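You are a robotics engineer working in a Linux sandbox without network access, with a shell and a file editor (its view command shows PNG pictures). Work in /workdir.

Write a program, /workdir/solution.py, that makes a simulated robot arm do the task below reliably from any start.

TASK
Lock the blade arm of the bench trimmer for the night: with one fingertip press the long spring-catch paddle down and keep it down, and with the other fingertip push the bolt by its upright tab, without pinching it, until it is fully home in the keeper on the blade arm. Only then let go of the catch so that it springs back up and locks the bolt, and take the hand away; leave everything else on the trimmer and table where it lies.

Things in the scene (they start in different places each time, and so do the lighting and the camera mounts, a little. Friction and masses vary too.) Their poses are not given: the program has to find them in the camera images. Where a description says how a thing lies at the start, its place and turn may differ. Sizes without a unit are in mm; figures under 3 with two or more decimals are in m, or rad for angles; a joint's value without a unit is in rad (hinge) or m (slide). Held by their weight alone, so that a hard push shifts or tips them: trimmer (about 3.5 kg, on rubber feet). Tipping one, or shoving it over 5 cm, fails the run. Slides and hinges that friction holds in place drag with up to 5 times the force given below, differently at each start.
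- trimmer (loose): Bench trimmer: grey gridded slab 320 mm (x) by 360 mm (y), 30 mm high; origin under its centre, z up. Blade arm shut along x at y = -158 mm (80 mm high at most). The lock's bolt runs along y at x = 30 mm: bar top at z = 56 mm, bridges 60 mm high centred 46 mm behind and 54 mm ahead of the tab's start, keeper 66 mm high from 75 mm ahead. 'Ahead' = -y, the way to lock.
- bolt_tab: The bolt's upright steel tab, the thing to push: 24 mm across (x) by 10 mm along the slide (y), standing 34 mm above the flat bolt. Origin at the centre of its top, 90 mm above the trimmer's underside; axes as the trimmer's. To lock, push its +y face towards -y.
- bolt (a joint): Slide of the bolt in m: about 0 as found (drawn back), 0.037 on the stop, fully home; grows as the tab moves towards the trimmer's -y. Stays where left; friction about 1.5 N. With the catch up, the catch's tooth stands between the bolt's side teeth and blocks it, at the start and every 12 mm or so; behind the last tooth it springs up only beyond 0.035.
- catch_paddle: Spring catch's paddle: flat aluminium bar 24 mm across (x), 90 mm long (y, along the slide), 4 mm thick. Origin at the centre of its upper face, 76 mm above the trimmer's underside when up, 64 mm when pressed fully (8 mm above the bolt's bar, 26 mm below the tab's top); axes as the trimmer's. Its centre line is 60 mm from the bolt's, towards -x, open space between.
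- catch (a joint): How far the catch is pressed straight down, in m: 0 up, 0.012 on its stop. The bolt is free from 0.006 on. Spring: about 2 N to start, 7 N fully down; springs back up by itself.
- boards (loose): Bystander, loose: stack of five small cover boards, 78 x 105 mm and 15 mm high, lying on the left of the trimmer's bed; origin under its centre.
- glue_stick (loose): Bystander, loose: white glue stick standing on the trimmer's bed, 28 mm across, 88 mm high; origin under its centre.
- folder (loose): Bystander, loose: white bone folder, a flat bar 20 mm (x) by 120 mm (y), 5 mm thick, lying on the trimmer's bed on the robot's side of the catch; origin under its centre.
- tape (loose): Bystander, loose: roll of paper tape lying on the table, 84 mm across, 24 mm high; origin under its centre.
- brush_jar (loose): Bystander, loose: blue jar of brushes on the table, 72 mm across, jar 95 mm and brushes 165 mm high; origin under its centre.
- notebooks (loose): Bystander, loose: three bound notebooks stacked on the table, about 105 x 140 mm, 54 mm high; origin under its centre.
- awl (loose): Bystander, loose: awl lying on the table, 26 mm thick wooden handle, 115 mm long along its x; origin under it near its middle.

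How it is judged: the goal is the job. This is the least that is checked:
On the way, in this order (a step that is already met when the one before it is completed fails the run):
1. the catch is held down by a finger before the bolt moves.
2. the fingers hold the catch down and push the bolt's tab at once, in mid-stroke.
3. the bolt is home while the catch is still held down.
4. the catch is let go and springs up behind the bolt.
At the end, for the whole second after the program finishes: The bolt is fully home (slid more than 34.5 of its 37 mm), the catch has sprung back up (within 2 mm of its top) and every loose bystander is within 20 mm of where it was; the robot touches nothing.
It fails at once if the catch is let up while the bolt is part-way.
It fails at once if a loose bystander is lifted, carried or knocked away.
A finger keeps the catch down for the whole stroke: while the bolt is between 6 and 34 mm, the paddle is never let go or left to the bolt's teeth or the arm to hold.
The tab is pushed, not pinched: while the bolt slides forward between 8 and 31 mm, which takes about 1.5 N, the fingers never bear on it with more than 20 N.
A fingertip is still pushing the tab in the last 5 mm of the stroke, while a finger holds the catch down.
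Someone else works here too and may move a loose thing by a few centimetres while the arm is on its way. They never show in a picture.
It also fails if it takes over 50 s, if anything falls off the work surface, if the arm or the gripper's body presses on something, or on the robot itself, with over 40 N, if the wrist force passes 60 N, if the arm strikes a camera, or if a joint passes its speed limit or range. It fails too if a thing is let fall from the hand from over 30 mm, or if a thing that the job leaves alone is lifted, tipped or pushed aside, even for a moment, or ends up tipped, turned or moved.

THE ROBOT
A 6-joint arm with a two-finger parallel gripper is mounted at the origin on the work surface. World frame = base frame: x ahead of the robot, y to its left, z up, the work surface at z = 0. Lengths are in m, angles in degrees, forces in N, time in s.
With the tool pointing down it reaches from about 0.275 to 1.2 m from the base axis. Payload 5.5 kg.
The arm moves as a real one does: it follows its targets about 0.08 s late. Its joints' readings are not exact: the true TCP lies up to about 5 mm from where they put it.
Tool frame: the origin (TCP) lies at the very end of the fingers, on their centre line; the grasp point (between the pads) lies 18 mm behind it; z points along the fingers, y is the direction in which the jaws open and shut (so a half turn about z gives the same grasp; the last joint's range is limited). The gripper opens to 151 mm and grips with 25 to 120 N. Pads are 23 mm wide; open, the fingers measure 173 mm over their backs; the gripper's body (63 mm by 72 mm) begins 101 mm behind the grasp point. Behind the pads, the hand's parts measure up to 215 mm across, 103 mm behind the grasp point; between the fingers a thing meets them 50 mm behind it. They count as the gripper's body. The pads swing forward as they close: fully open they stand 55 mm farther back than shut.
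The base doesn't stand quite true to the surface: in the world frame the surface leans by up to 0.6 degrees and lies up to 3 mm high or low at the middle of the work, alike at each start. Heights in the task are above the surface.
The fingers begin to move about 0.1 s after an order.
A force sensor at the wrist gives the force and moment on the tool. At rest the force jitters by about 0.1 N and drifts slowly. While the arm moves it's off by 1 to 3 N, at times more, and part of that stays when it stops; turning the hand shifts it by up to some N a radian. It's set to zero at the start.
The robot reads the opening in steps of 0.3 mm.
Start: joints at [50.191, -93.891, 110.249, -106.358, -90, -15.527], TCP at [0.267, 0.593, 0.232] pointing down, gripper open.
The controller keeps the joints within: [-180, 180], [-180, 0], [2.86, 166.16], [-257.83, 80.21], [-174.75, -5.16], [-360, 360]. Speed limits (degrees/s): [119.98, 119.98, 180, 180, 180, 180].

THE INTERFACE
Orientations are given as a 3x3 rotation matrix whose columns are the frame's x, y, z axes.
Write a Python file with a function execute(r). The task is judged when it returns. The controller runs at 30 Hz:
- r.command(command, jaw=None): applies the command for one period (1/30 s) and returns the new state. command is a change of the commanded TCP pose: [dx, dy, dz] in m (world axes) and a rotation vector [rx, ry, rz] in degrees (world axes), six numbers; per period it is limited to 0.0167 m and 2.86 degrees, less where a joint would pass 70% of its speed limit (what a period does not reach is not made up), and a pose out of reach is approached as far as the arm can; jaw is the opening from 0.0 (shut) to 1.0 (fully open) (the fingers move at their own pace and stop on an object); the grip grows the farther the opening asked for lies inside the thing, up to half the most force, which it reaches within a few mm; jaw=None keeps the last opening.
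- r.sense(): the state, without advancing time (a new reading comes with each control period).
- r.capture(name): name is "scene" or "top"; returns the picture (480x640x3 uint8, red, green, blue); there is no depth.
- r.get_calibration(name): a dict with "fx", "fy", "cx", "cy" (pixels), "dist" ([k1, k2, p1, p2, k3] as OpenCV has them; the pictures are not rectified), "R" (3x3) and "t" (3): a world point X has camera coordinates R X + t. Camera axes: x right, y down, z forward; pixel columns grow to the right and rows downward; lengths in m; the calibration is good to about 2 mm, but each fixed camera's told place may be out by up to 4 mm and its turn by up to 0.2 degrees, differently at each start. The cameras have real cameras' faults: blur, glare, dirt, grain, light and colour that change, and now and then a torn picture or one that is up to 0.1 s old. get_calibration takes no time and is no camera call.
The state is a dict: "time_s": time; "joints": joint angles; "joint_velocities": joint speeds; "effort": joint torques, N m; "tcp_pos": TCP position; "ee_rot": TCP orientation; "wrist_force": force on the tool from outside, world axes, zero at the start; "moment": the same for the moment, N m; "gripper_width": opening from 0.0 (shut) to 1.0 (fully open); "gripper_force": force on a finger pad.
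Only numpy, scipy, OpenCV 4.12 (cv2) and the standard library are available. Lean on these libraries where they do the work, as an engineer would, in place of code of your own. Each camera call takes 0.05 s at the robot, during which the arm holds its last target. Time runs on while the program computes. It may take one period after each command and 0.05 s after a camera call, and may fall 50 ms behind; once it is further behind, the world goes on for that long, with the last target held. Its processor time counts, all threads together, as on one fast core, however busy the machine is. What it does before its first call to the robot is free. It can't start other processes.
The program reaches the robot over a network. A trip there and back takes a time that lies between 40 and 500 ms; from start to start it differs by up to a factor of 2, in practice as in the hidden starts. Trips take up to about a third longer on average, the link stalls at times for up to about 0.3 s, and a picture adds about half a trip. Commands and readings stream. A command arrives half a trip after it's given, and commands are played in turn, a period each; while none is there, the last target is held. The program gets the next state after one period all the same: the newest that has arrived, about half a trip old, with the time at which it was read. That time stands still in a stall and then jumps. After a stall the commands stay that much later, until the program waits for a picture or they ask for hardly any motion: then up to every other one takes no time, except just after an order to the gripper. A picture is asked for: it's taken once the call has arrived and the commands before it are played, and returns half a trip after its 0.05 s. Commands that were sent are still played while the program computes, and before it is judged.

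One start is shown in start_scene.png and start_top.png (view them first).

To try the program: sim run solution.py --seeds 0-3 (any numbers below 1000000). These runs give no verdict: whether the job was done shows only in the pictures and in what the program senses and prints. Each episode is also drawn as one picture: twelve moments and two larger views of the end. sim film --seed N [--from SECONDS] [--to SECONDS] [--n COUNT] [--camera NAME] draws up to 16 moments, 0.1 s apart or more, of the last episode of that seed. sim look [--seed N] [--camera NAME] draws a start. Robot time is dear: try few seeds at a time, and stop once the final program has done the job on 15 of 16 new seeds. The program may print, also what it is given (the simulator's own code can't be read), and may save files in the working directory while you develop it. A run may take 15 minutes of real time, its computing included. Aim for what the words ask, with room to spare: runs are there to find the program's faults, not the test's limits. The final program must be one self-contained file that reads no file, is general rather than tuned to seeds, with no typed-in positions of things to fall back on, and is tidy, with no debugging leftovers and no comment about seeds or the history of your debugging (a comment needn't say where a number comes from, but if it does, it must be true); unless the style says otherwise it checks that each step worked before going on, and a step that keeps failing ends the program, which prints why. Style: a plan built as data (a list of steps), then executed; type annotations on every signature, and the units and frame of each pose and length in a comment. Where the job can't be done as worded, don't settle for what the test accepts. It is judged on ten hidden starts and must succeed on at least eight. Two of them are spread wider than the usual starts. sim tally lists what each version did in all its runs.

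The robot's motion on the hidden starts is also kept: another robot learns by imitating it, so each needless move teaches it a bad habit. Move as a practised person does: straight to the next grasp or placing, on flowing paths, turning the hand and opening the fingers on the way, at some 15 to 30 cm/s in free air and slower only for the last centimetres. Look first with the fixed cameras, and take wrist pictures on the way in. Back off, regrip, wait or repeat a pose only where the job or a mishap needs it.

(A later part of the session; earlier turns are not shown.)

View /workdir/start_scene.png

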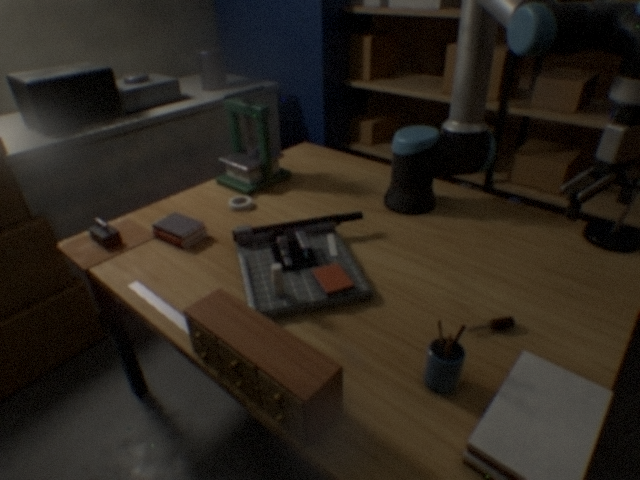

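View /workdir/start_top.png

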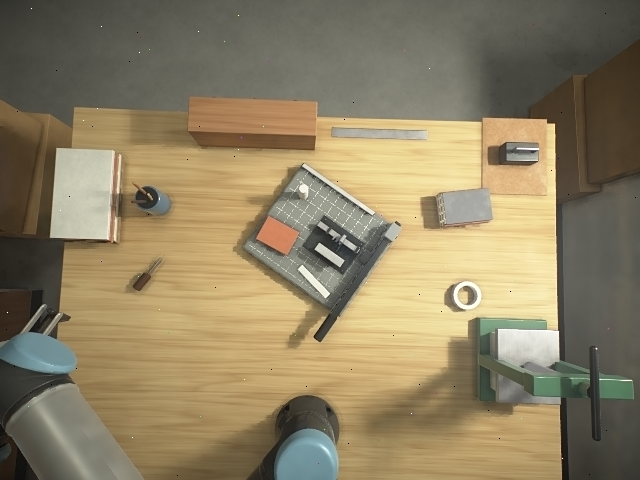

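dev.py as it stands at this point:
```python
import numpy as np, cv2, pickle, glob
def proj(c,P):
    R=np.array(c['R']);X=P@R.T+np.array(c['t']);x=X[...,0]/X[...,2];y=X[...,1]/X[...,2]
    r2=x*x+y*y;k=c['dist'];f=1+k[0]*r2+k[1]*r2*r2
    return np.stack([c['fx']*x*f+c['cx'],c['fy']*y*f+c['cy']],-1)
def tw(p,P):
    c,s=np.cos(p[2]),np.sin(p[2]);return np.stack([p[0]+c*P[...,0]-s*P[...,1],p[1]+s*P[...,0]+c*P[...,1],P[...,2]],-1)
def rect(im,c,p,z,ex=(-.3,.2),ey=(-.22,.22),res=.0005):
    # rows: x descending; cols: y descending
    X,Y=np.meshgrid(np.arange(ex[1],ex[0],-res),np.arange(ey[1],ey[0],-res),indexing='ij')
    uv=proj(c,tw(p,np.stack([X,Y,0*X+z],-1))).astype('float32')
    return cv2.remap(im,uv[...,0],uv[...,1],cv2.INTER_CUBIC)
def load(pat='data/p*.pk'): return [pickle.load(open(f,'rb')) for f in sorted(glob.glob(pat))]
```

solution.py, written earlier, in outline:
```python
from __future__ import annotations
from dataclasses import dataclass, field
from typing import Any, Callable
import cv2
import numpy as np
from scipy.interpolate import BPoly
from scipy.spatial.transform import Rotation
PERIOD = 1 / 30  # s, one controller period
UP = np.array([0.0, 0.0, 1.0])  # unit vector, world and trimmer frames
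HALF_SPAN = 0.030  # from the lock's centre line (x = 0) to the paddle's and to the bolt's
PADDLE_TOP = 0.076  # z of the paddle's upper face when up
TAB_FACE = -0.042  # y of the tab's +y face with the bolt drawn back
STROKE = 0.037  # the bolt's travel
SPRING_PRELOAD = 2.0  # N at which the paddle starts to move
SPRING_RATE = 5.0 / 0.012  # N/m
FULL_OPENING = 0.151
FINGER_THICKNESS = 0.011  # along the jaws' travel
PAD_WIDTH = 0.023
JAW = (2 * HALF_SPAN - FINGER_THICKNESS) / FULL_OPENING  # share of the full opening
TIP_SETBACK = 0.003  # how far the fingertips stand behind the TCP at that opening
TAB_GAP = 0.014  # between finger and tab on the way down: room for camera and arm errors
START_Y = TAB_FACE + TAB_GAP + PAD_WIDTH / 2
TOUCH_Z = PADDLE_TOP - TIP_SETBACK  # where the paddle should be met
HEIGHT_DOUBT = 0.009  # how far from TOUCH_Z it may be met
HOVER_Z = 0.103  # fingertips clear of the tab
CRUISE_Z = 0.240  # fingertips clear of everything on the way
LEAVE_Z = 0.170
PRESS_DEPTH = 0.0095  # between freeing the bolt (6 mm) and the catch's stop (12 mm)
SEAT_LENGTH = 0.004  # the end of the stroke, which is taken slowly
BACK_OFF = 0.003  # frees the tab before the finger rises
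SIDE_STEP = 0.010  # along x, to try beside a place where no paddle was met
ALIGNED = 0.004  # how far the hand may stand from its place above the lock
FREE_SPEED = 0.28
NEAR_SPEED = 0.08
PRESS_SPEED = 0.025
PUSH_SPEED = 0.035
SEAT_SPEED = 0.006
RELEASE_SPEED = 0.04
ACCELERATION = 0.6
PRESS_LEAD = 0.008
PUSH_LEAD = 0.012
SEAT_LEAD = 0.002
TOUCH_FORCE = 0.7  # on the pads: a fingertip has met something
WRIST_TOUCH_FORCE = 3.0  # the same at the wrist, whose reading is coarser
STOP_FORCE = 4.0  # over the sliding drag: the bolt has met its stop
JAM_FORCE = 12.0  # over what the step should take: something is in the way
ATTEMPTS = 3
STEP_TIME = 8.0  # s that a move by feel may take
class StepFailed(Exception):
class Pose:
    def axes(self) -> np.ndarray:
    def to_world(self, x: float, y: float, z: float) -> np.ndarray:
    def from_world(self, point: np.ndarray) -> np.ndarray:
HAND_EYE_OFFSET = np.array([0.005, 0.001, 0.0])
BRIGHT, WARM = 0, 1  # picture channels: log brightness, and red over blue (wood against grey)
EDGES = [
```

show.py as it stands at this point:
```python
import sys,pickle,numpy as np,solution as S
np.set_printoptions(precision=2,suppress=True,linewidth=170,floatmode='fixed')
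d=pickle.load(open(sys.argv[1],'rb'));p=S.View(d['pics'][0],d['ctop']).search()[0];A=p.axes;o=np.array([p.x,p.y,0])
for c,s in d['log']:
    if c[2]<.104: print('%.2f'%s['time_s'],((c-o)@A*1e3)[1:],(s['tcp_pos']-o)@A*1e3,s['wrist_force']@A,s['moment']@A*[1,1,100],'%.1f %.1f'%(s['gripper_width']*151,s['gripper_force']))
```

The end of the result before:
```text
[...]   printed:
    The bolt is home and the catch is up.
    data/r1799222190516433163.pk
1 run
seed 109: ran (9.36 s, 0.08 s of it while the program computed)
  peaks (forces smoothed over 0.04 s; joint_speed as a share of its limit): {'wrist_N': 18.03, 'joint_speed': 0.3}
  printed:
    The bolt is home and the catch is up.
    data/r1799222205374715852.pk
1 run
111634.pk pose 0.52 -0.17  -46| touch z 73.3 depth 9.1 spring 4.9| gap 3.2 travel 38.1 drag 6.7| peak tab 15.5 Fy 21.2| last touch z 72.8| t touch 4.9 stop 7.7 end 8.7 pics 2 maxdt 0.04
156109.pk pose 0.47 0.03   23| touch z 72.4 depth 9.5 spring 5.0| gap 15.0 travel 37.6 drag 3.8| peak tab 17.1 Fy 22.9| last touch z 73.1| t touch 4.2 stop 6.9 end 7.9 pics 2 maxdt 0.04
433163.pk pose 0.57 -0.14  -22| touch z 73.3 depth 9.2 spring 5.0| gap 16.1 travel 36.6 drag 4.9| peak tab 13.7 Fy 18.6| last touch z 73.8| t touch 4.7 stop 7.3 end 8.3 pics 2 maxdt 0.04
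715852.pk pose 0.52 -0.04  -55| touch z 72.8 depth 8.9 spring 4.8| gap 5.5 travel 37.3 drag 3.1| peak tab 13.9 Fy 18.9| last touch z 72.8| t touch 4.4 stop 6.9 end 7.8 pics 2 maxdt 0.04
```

```bash
cd /workdir; cat > a10.py <<'E'
from dev import *
import solution as S
np.set_printoptions(precision=1,suppress=True,linewidth=160)
S.HAND_EYE_OFFSET[:]=0
def cap(b,c,tcp,h,R):
    v=S.View(b,c);K=np.array([[c['fx'],0,c['cx']],[0,c['fy'],c['cy']],[0,0,1]]);rgb=np.log(cv2.GaussianBlur(cv2.undistort(b,K,np.array(c['dist'])).astype('f4'),(0,0),.7)+20)
    g=np.arange(-.02,.0201,.0005);poses=np.stack(np.meshgrid(g,g,[0]),-1).reshape(-1,3)+[tcp[0],tcp[1],0]
    a=np.linspace(0,2*np.pi,72,endpoint=False);ring=lambda r:np.stack([r*np.cos(a),r*np.sin(a),0*a+tcp[2]+h],-1)
    d=np.linalg.norm(v.sample(rgb,poses,ring(R+.0015))-v.sample(rgb,poses,ring(R-.0015)),axis=-1);s=(d/(d+.2)).mean(1)
    return (poses[s.argmax()]-tcp)[:2]*1e3,s.max()
rows=[]
X={'974117':5.1,'545859':4.3,'743227':9.9,'945566':3.8}
for f in sorted(glob.glob('data/[rc]*')):
    d=pickle.load(open(f,'rb'));n=f[-9:-3]
    if n in('898237','862045','562300','856442'): continue
    p=S.View(d['pics'][0],d['ctop']).search()[0];A=p.axes;o=np.array([p.x,p.y,0])
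    tcp=[c for c,s in d['log'] if c[2]<.1031][0]
    if 'err' in d: ex,ey=d['err']
    else:
        L=[s for c,s in d['log']];P=np.array([(s['tcp_pos']-o)@A*1e3 for s in L]);G=np.array([2*s['gripper_force'] for s in L])
        i=np.where(G>.3)[0][0];k=np.argmax(G);sl=np.where((P[:,1]<P[i,1]-1)&(np.arange(len(G))<k)&(G>1))[0];j=sl[np.argmax(G[sl]>G[sl[0]]+.6)]
        ey=-30.5-(P[j,1]+P[j-1,1])/2;ex=X.get(n,np.nan)
    rs=[cap(d['pics'][1],d['ctop'],tcp,.44,R) for R in np.arange(.041,.0471,.001)];k=np.argmax([r[1] for r in rs]);e,s=cap(d['pics'][1],d['ctop'],tcp,.44,.0435)
    C=-np.array(d['ctop']['R']).T@d['ctop']['t']
    rows.append((ex,ey,A[:2,:2],e,tcp,C));print(n,tcp[:2]*1e3,round(np.degrees(p.yaw)),'touch',np.array([ex,ey]),'cap',A[:2,:2].T@e,'world',e,'%.2f'%s,41+k,rs[k][0])
for name in ('const','cap+const','cap+const+h','cap+radial+h'):
    M=[];y=[]
    for ex,ey,A,e,tcp,C in rows:
        rad=tcp[:2]/np.linalg.norm(tcp[:2]);az=np.arctan2(rad[1],rad[0])-np.arcsin(.174/np.linalg.norm(tcp[:2]));u=np.array([np.cos(az),np.sin(az)])
        B=np.array([u,[-u[1],u[0]]]).T if 'radial' in name else np.eye(2)
        dh=-(tcp[:2]-C[:2])/(C[2]-tcp[2]-.44)
        for k,t in enumerate((ex,ey)):
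            if np.isfinite(t): M.append([*(A.T@B)[k],(A.T@dh)[k]*('+h' in name)]);y.append(t-(A.T@e)[k]*('cap' in name))
    M=np.array(M);y=np.array(y);w=np.linalg.lstsq(M,y,rcond=None)[0];r=y-M@w;print(name,w,'rms %.1f'%r.std(),r)
E
python3 a10.py
```

```text
238895 [445.8 202.4] 39 touch [ 4.3 -2.6] cap [-3.1 -0.7] world [-2.  -2.5] 0.52 47 [ 1.5 -1.5]
940267 [622.3  65.8] 4 touch [ 4.5 -1. ] cap [ 0.7 -4.1] world [ 1. -4.] 0.61 44 [ 1. -4.]
038225 [513.7 126.8] -2 touch [-1.   1.5] cap [-6.  -1.2] world [-6. -1.] 0.39 45 [-4.  -1.5]
277918 [584.8  95.1] -13 touch [3.8 3.6] cap [-2.7 -1.6] world [-3. -1.] 0.61 44 [-2.5 -0.5]
974117 [622.5   5.8] 28 touch [5.1 5.1] cap [-2.6  7. ] world [-5.5  5. ] 0.61 46 [-2.5  6. ]
945566 [619.6 -94. ] -50 touch [3.8 6.6] cap [4.5 1.4] world [ 4.  -2.5] 0.56 46 [4.5 1. ]
545859 [465.5  63.4] 22 touch [ 4.3 -3.9] cap [-2.9 -3.2] world [-1.5 -4. ] 0.61 47 [-0.5 -0.5]
743227 [628.3 -18.2] -3 touch [9.9 1.9] cap [ 5.2 -2.7] world [ 5. -3.] 0.62 46 [5. 1.]
308029 [512.8  76.3] -2 touch [nan 1.3] cap [-2.9 -3.1] world [-3. -3.] 0.61 44 [-2.5 -3. ]
647517 [511.  -49.5] -4 touch [nan 0.4] cap [-4.4 -2.3] world [-4.5 -2. ] 0.68 43 [-4.5 -2. ]
111634 [ 507.7 -181.6] -46 touch [ nan -5.9] cap [-1.8  0.3] world [-1.   1.5] 0.57 44 [-1.   1.5]
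156109 [475.8  13.7] 23 touch [nan 0.6] cap [-4.6  1.9] world [-5.  0.] 0.59 44 [-5.  0.]
433163 [ 563.9 -156.1] -22 touch [nan 5.4] cap [-0.9 -0.4] world [-1.  0.] 0.49 42 [-1. -1.]
715852 [505.6 -50.7] -55 touch [ nan -3.3] cap [ 4.9 -7. ] world [-3. -8.] 0.56 44 [-3.  -7.5]
const [3.4 0.8 0. ] rms 3.5 [ 1.2 -1.   1.1 -1.5 -4.4  0.7  0.6  2.1  1.7  6.   2.2  3.5  0.9 -3.3  6.6  0.9  0.5 -0.6 -8.9  1.2  3.4 -6.5]
cap+const [4.8 2.3 0. ] rms 2.8 [  2.3  -0.7  -1.1   1.1   0.3   0.3   2.3   1.9   2.4  -1.7  -2.   -0.    1.9  -1.1   0.1   2.    2.    0.1 -11.2  -1.6   1.8  -1.5]
cap+const+h [ 3.8  2.2 -6.8] rms 2.7 [ 1.9 -2.6 -1.8  0.6  0.4 -0.8  2.   1.2  1.5 -1.1 -3.4 -0.1  2.4 -1.8 -0.9  2.5  1.3  0.9 -9.5 -1.8  3.3 -0.8]
cap+radial+h [ 4.2  3.2 -2.4] rms 2.7 [ 1.7 -2.6 -1.6  0.8  0.3 -0.6  2.1  1.3  1.8 -1.  -3.8  0.1  1.7 -1.  -0.8  2.6  1.7  1.5 -9.6 -0.8  3.7 -1.2]
```

```bash
cd /workdir; cat > a11.py <<'E'
from dev import *
import solution as S
S.HAND_EYE_OFFSET[:]=0
rows=[]
for n in ('111634','715852','238895','974117'):
    d=pickle.load(open(glob.glob('data/*'+n+'.pk')[0],'rb'));c=d['ctop'];p=S.View(d['pics'][0],c).search()[0];tcp=[c for c,s in d['log'] if c[2]<.1031][0];q=(p.x,p.y,p.yaw)
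    a=rect(d['pics'][0],c,q,.085,(-.11,.11),(-.16,.06),.0005)
    for y in (-.042,.002,-.088): cv2.line(a,(round((.06-y)/.0005),0),(round((.06-y)/.0005),440),(255,0,0))
    b=rect(d['pics'][1],c,(tcp[0],tcp[1],0),tcp[2]+.44,(-.066,.066),(-.066,.066),.0003)[:440,:440].copy();cv2.circle(b,(220,220),145,(255,0,0))
    rows.append(np.hstack([a[:440,:440],b,d['pics'][1][20:460,100:540]]))
cv2.imwrite('z.png',np.vstack(rows)[...,::-1])
E
python3 a11.py; python3 show.py data/r*111634.pk | sed -n '20,65p'
```

View /workdir/z.png

```text
4.67 [-16.50  75.08] [ -0.16 -16.53  79.85] [-0.15  0.04 -0.26] [ 0.00  0.02 -0.17] 49.0 0.0
4.71 [-16.50  74.24] [ -0.10 -16.52  79.02] [ 0.30 -0.33 -0.10] [0.00 0.02 0.29] 49.0 0.0
4.74 [-16.50  73.41] [ -0.06 -16.51  78.21] [ 0.34 -0.01  0.05] [-0.01  0.03  0.58] 49.0 0.0
4.78 [-16.50  72.58] [ -0.03 -16.50  77.40] [ 0.35 -0.25  0.20] [-0.00  0.02  0.22] 49.0 0.0
4.81 [-16.50  71.74] [ -0.01 -16.50  76.58] [ 0.13 -0.13  0.10] [-0.01  0.03 -0.26] 49.0 0.0
4.84 [-16.50  70.91] [ -0.01 -16.50  75.75] [ 0.22 -0.45  0.40] [-0.00  0.04  0.99] 49.0 0.0
4.88 [-16.50  70.08] [ -0.00 -16.50  74.93] [ 0.29 -0.30  0.24] [-0.00  0.03  0.71] 49.0 0.0
4.91 [-16.50  69.24] [  0.00 -16.50  74.10] [ 0.23 -0.05  0.33] [-0.00  0.03  0.53] 49.0 0.0
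4.94 [-16.50  68.41] [  0.01 -16.50  73.27] [-0.08 -0.39  1.66] [-0.04  0.19 -0.05] 49.0 0.6
4.97 [-16.50  67.58] [  0.03 -16.50  72.47] [-0.51 -0.36  1.73] [-0.08  0.34  0.27] 49.0 0.8
5.01 [-16.50  66.74] [  0.04 -16.50  71.65] [-0.69 -0.63  2.09] [-0.09  0.39  0.55] 49.0 1.0
5.04 [-16.50  65.91] [  0.04 -16.50  70.83] [-0.93 -0.50  2.47] [-0.10  0.46  0.18] 49.0 1.2
5.08 [-16.50  65.08] [  0.05 -16.50  70.01] [-0.93 -0.52  2.77] [-0.12  0.53  0.15] 49.0 1.3
5.11 [-16.50  64.24] [  0.06 -16.49  69.19] [-1.17 -0.86  3.19] [-0.14  0.59  0.40] 49.0 1.5
5.14 [-16.50  63.77] [  0.06 -16.50  68.37] [-1.00 -0.08  3.66] [-0.15  0.65  0.49] 49.0 1.6
5.17 [-17.64  63.77] [  0.07 -16.49  67.55] [-1.13 -0.32  3.43] [-0.16  0.71  1.37] 49.0 1.8
5.21 [-18.81  63.77] [  0.08 -16.49  66.73] [-1.44 -0.29  3.77] [-0.18  0.78  0.82] 49.0 2.0
5.24 [-19.97  63.77] [  0.08 -16.49  65.91] [-1.62 -0.60  3.95] [-0.20  0.84  1.18] 49.0 2.1
5.28 [-21.14  63.77] [  0.08 -16.49  65.12] [-1.44 -0.54  4.14] [-0.17  0.81  1.30] 49.0 2.3
5.31 [-22.31  63.77] [  0.07 -16.60  64.50] [-1.57  2.47  4.03] [ 0.80  0.69 -5.33] 49.0 2.4
5.34 [-23.47  63.77] [  0.08 -16.93  64.18] [-1.03  5.73  4.55] [  2.02   0.56 -12.32] 49.0 2.4
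5.38 [-24.64  63.77] [  0.15 -17.65  64.08] [-0.50  5.57  4.83] [  1.98   0.44 -12.37] 49.0 2.5
5.41 [-25.81  63.77] [  0.23 -18.64  64.08] [-0.49  5.25  5.15] [  1.94   0.36 -12.09] 49.0 2.5
5.44 [-26.97  63.77] [  0.29 -19.73  64.10] [-0.51  4.70  4.76] [  1.94   0.31 -12.29] 49.0 2.5
5.47 [-28.14  63.77] [  0.34 -20.87  64.13] [0.16 7.35 4.40] [3.56 0.26 8.62] 49.0 5.6
5.51 [-29.31  63.77] [  0.34 -21.72  64.16] [-0.30 11.77  3.66] [ 4.54  0.24 10.77] 49.0 5.8
5.54 [-30.47  63.77] [  0.33 -22.74  64.16] [ 0.19 11.70  3.70] [ 4.49  0.22 10.09] 49.0 5.8
5.58 [-31.64  63.77] [  0.32 -23.87  64.16] [ 0.01 11.94  3.80] [ 4.48  0.21 10.52] 49.0 5.8
5.60 [-32.81  63.77] [  0.32 -24.74  64.16] [ 0.13 11.74  3.85] [ 4.47  0.22 11.24] 49.0 5.8
5.64 [-33.97  63.77] [  0.31 -26.19  64.16] [-0.19 11.85  3.66] [ 4.47  0.23 10.64] 49.0 5.8
5.67 [-35.14  63.77] [  0.31 -27.35  64.16] [ 0.10 11.71  3.47] [ 4.47  0.25 10.77] 49.0 5.8
5.71 [-36.31  63.77] [  0.30 -28.52  64.15] [ 0.15 11.52  3.98] [ 4.46  0.27 10.42] 49.0 5.8
5.74 [-37.47  63.77] [  0.30 -29.68  64.15] [ 0.17 11.79  3.66] [ 4.46  0.28 10.27] 49.0 5.8
5.78 [-38.64  63.77] [  0.29 -30.85  64.15] [ 0.07 11.52  3.79] [ 4.46  0.30 10.16] 49.0 5.8
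5.81 [-39.81  63.77] [  0.29 -32.02  64.15] [-0.20 11.82  4.17] [ 4.47  0.31 10.11] 49.0 5.8
5.84 [-40.97  63.77] [  0.29 -33.19  64.14] [-0.25 12.11  4.13] [4.47 0.35 9.49] 49.0 5.8
5.87 [-42.14  63.77] [  0.29 -34.06  64.14] [-0.24 11.86  4.38] [4.47 0.35 9.61] 49.0 5.8
5.91 [-43.31  63.77] [  0.28 -35.52  64.14] [-0.12 11.81  4.11] [ 4.47  0.37 10.15] 49.0 5.8
5.94 [-44.47  63.77] [  0.28 -36.69  64.14] [-0.20 11.81  4.20] [4.47 0.39 9.13] 49.0 5.8
5.97 [-45.64  63.77] [  0.27 -37.86  64.14] [-0.36 11.42  4.36] [ 4.47  0.40 10.29] 49.0 5.8
6.01 [-46.81  63.77] [  0.27 -39.02  64.13] [-0.53 11.62  4.17] [ 4.46  0.43 10.19] 49.0 5.8
6.04 [-47.97  63.77] [  0.27 -40.19  64.13] [-0.36 11.57  4.64] [4.46 0.45 9.36] 49.0 5.8
6.08 [-49.14  63.77] [  0.26 -41.36  64.13] [-0.43 11.58  4.51] [4.47 0.47 9.57] 49.0 5.8
6.11 [-50.31  63.77] [  0.26 -42.53  64.13] [-0.72 11.73  4.38] [4.46 0.47 9.54] 49.0 5.8
6.14 [-51.47  63.77] [  0.26 -43.69  64.12] [-0.73 11.57  4.53] [4.47 0.50 9.77] 49.0 5.8
6.17 [-52.64  63.77] [  0.25 -44.86  64.12] [-0.59 11.40  4.45] [4.46 0.51 9.49] 49.0 5.8
```

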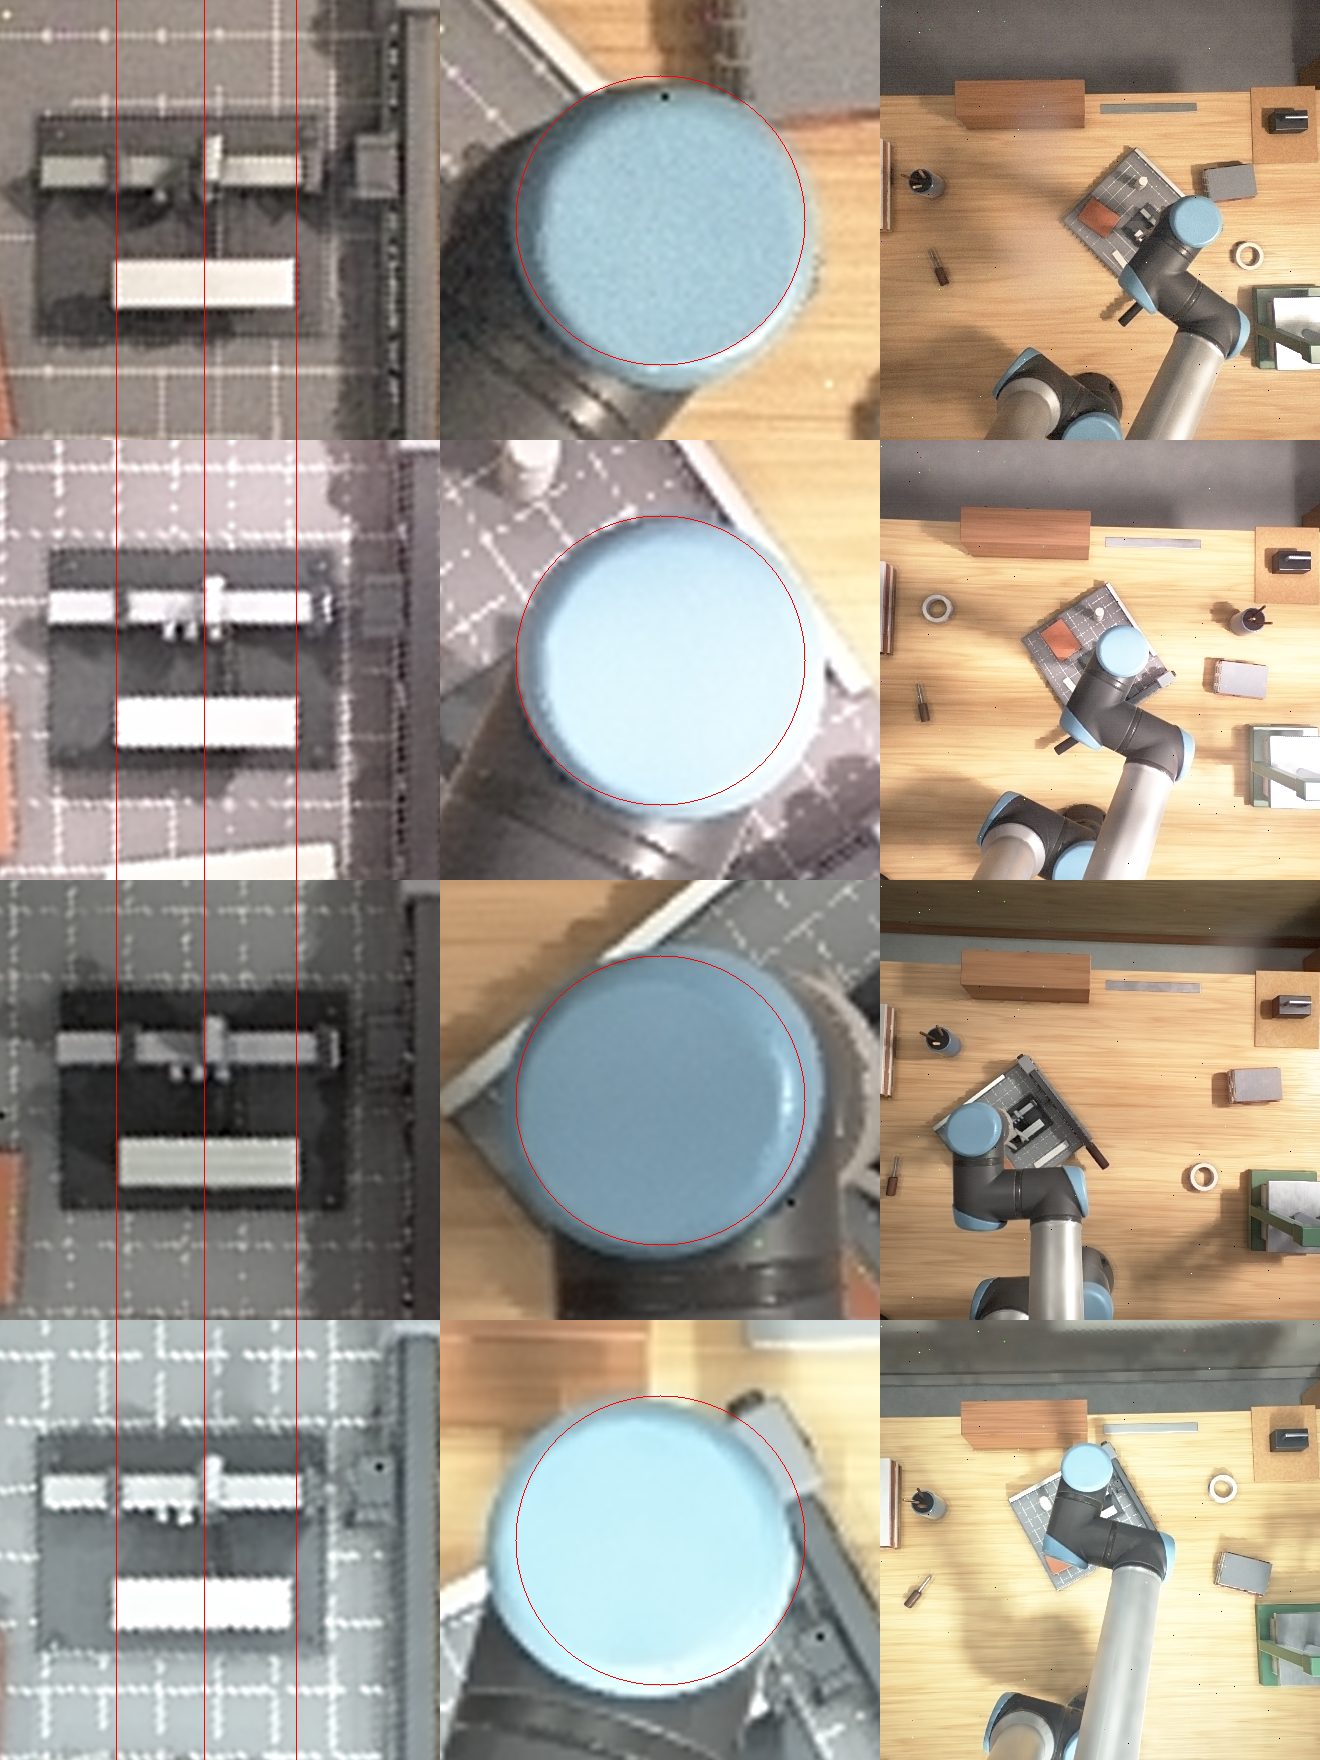

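```bash
cd /workdir; python3 - <<'E'
s=open('a10.py').read()
a=s.index('def cap');b=s.index('rows=[]')
s=s[:a]+'''import sys
MODE=sys.argv[1]
def cap(b,c,tcp,h,R):
    v=S.View(b,c)
    g=np.arange(-.016,.0161,.0005);poses=np.stack(np.meshgrid(g,g,[0]),-1).reshape(-1,3)+[tcp[0],tcp[1],0]
    a=np.linspace(0,2*np.pi,60,endpoint=False);ring=lambda r:np.stack([r*np.cos(a),r*np.sin(a),0*a+tcp[2]+h],-1)
    f=lambda im,w:v.sample(im,poses,ring(R+w))-v.sample(im,poses,ring(R-w))
    ss=lambda d,k:d/(abs(d)+k)
    if MODE=='a': s=ss(f(v.channels[1],.002),.2)
    if MODE=='b': s=ss(f(v.channels[1],.003),.1)
    if MODE=='c': s=ss(f(v.channels[1],.002),.2)+ss(abs(f(v.channels[0],.002)),.2)
    if MODE=='d': s=ss(f(v.channels[1],.002),.1)+.5*ss(abs(f(v.channels[0],.002)),.2)
    s=s.mean(1)
    return (poses[s.argmax()]-tcp)[:2]*1e3,s.max()
'''+s[b:]
s=s.replace("e,s=cap(d['pics'][1],d['ctop'],tcp,.44,.0435)","e,s=rs[k]").replace("np.arange(.041,.0471,.001)","np.arange(.043,.0491,.001)").replace("41+k,rs[k][0]","43+k")
open('a10.py','w').write(s)
E
python3 a10.py a; for m in b c d; do echo $m; python3 a10.py $m | tail -3; done
```

```text
238895 [445.8 202.4] 39 touch [ 4.3 -2.6] cap [-1.9  0.9] world [-2.  -0.5] 0.44 48
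940267 [622.3  65.8] 4 touch [ 4.5 -1. ] cap [-0.1 -1.5] world [ 0.  -1.5] 0.46 47
038225 [513.7 126.8] -2 touch [-1.   1.5] cap [-6.   0.3] world [-6.   0.5] 0.21 47
277918 [584.8  95.1] -13 touch [3.8 3.6] cap [-2.9  1.4] world [-2.5  2. ] 0.41 47
974117 [622.5   5.8] 28 touch [5.1 5.1] cap [-1.4  7. ] world [-4.5  5.5] 0.40 48
945566 [619.6 -94. ] -50 touch [3.8 6.6] cap [1.1 3.6] world [3.5 1.5] 0.48 46
545859 [465.5  63.4] 22 touch [ 4.3 -3.9] cap [-2.4  2. ] world [-3.  1.] 0.38 47
743227 [628.3 -18.2] -3 touch [9.9 1.9] cap [3.5 0.2] world [3.5 0. ] 0.49 46
308029 [512.8  76.3] -2 touch [nan 1.3] cap [-4.  -0.1] world [-4.  0.] 0.40 46
647517 [511.  -49.5] -4 touch [nan 0.4] cap [-4.  -0.7] world [-4.  -0.5] 0.28 49
111634 [ 507.7 -181.6] -46 touch [ nan -5.9] cap [-2.7 -4.3] world [-5. -1.] 0.47 46
156109 [475.8  13.7] 23 touch [nan 0.6] cap [-3.   4.5] world [-4.5  3. ] 0.27 47
433163 [ 563.9 -156.1] -22 touch [nan 5.4] cap [-0.8  0.7] world [-0.5  1. ] 0.35 46
715852 [505.6 -50.7] -55 touch [ nan -3.3] cap [ 1.3 -5.2] world [-3.5 -4. ] 0.35 47
const [3.4 0.8 0. ] rms 3.5 [ 1.2 -1.   1.1 -1.5 -4.4  0.7  0.6  2.1  1.7  6.   2.2  3.5  0.9 -3.3  6.6  0.9  0.5 -0.6 -8.9  1.2  3.4 -6.5]
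cap+const [5.6 0.1 0. ] rms 2.0 [ 1.8 -0.  -0.9  0.8 -0.5  1.   1.2  0.9  1.6  0.7 -0.8 -1.4  1.5 -3.9  0.9  1.3  1.2  0.7 -5.6 -1.8  2.5 -2.7]
cap+const+h [ 5.2  0.  -2.7] rms 1.9 [ 1.7 -0.8 -1.2  0.6 -0.5  0.6  1.1  0.6  1.2  0.9 -1.4 -1.4  1.7 -4.2  0.5  1.5  1.   1.  -5.  -1.9  3.1 -2.5]
cap+radial+h [6.2 1.7 3.1] rms 1.8 [ 0.6 -0.6 -1.   0.5 -0.9  0.5  1.2  0.4  1.7  0.7 -1.3 -0.9  0.9 -3.5  0.9  1.4  1.1  1.5 -4.6 -1.1  3.6 -2.6]
b
cap+const [5.4 0.2 0. ] rms 1.9 [ 1.7  0.5 -0.8  0.1 -0.4  0.3  1.4  0.8  1.7  0.5 -0.6 -1.4  1.8 -1.   1.1  0.6  0.6  1.1 -5.6 -2.5  3.1 -3.1]
cap+const+h [ 5.   0.2 -3.1] rms 1.8 [ 1.6 -0.4 -1.1 -0.1 -0.3 -0.2  1.3  0.4  1.3  0.7 -1.2 -1.4  2.  -1.3  0.6  0.8  0.3  1.4 -4.9 -2.6  3.8 -2.8]
cap+radial+h [5.8 1.8 2.3] rms 1.8 [ 0.7 -0.4 -0.9 -0.2 -0.6 -0.3  1.4  0.3  1.7  0.5 -1.2 -0.9  1.3 -0.7  1.   0.7  0.4  1.9 -4.5 -1.8  4.4 -2.9]
c
cap+const [ 3.9 -0.1  0. ] rms 1.9 [ 1.5  1.8 -0.9  0.  -1.   2.2  1.1  2.1  1.8 -0.3 -1.  -0.5  1.8 -2.2  1.5  0.5  1.  -2.1 -5.4 -1.9  1.4 -2.1]
cap+const+h [ 3.  -0.2 -6.7] rms 1.6 [ 1.2 -0.1 -1.6 -0.5 -0.8  1.1  0.7  1.3  0.9  0.3 -2.4 -0.5  2.3 -2.8  0.5  1.   0.3 -1.3 -3.7 -2.   2.9 -1.5]
cap+radial+h [ 3.8  0.8 -3. ] rms 1.5 [ 0.5  0.1 -1.5 -0.5 -1.2  1.1  0.7  1.3  1.1  0.2 -2.3 -0.2  1.7 -2.4  0.8  0.9  0.4 -1.  -3.5 -1.5  3.1 -1.6]
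d
cap+const [ 4.5 -0.1  0. ] rms 1.9 [ 1.9  0.8 -0.9  0.  -1.   1.2  0.7  1.5  2.4 -0.1 -1.  -0.5  1.4 -3.1  1.   0.5  1.   0.5 -5.8 -2.1  2.3 -2.6]
cap+const+h [ 3.9 -0.2 -4.3] rms 1.8 [ 1.7 -0.4 -1.4 -0.3 -0.9  0.5  0.4  1.   1.8  0.3 -1.9 -0.5  1.7 -3.5  0.3  0.8  0.5  1.  -4.8 -2.2  3.2 -2.2]
cap+radial+h [4.7 1.1 0.2] rms 1.7 [ 0.8 -0.2 -1.2 -0.3 -1.3  0.4  0.5  0.9  2.2  0.1 -1.8 -0.1  1.  -3.   0.7  0.7  0.7  1.3 -4.4 -1.6  3.7 -2.2]
```

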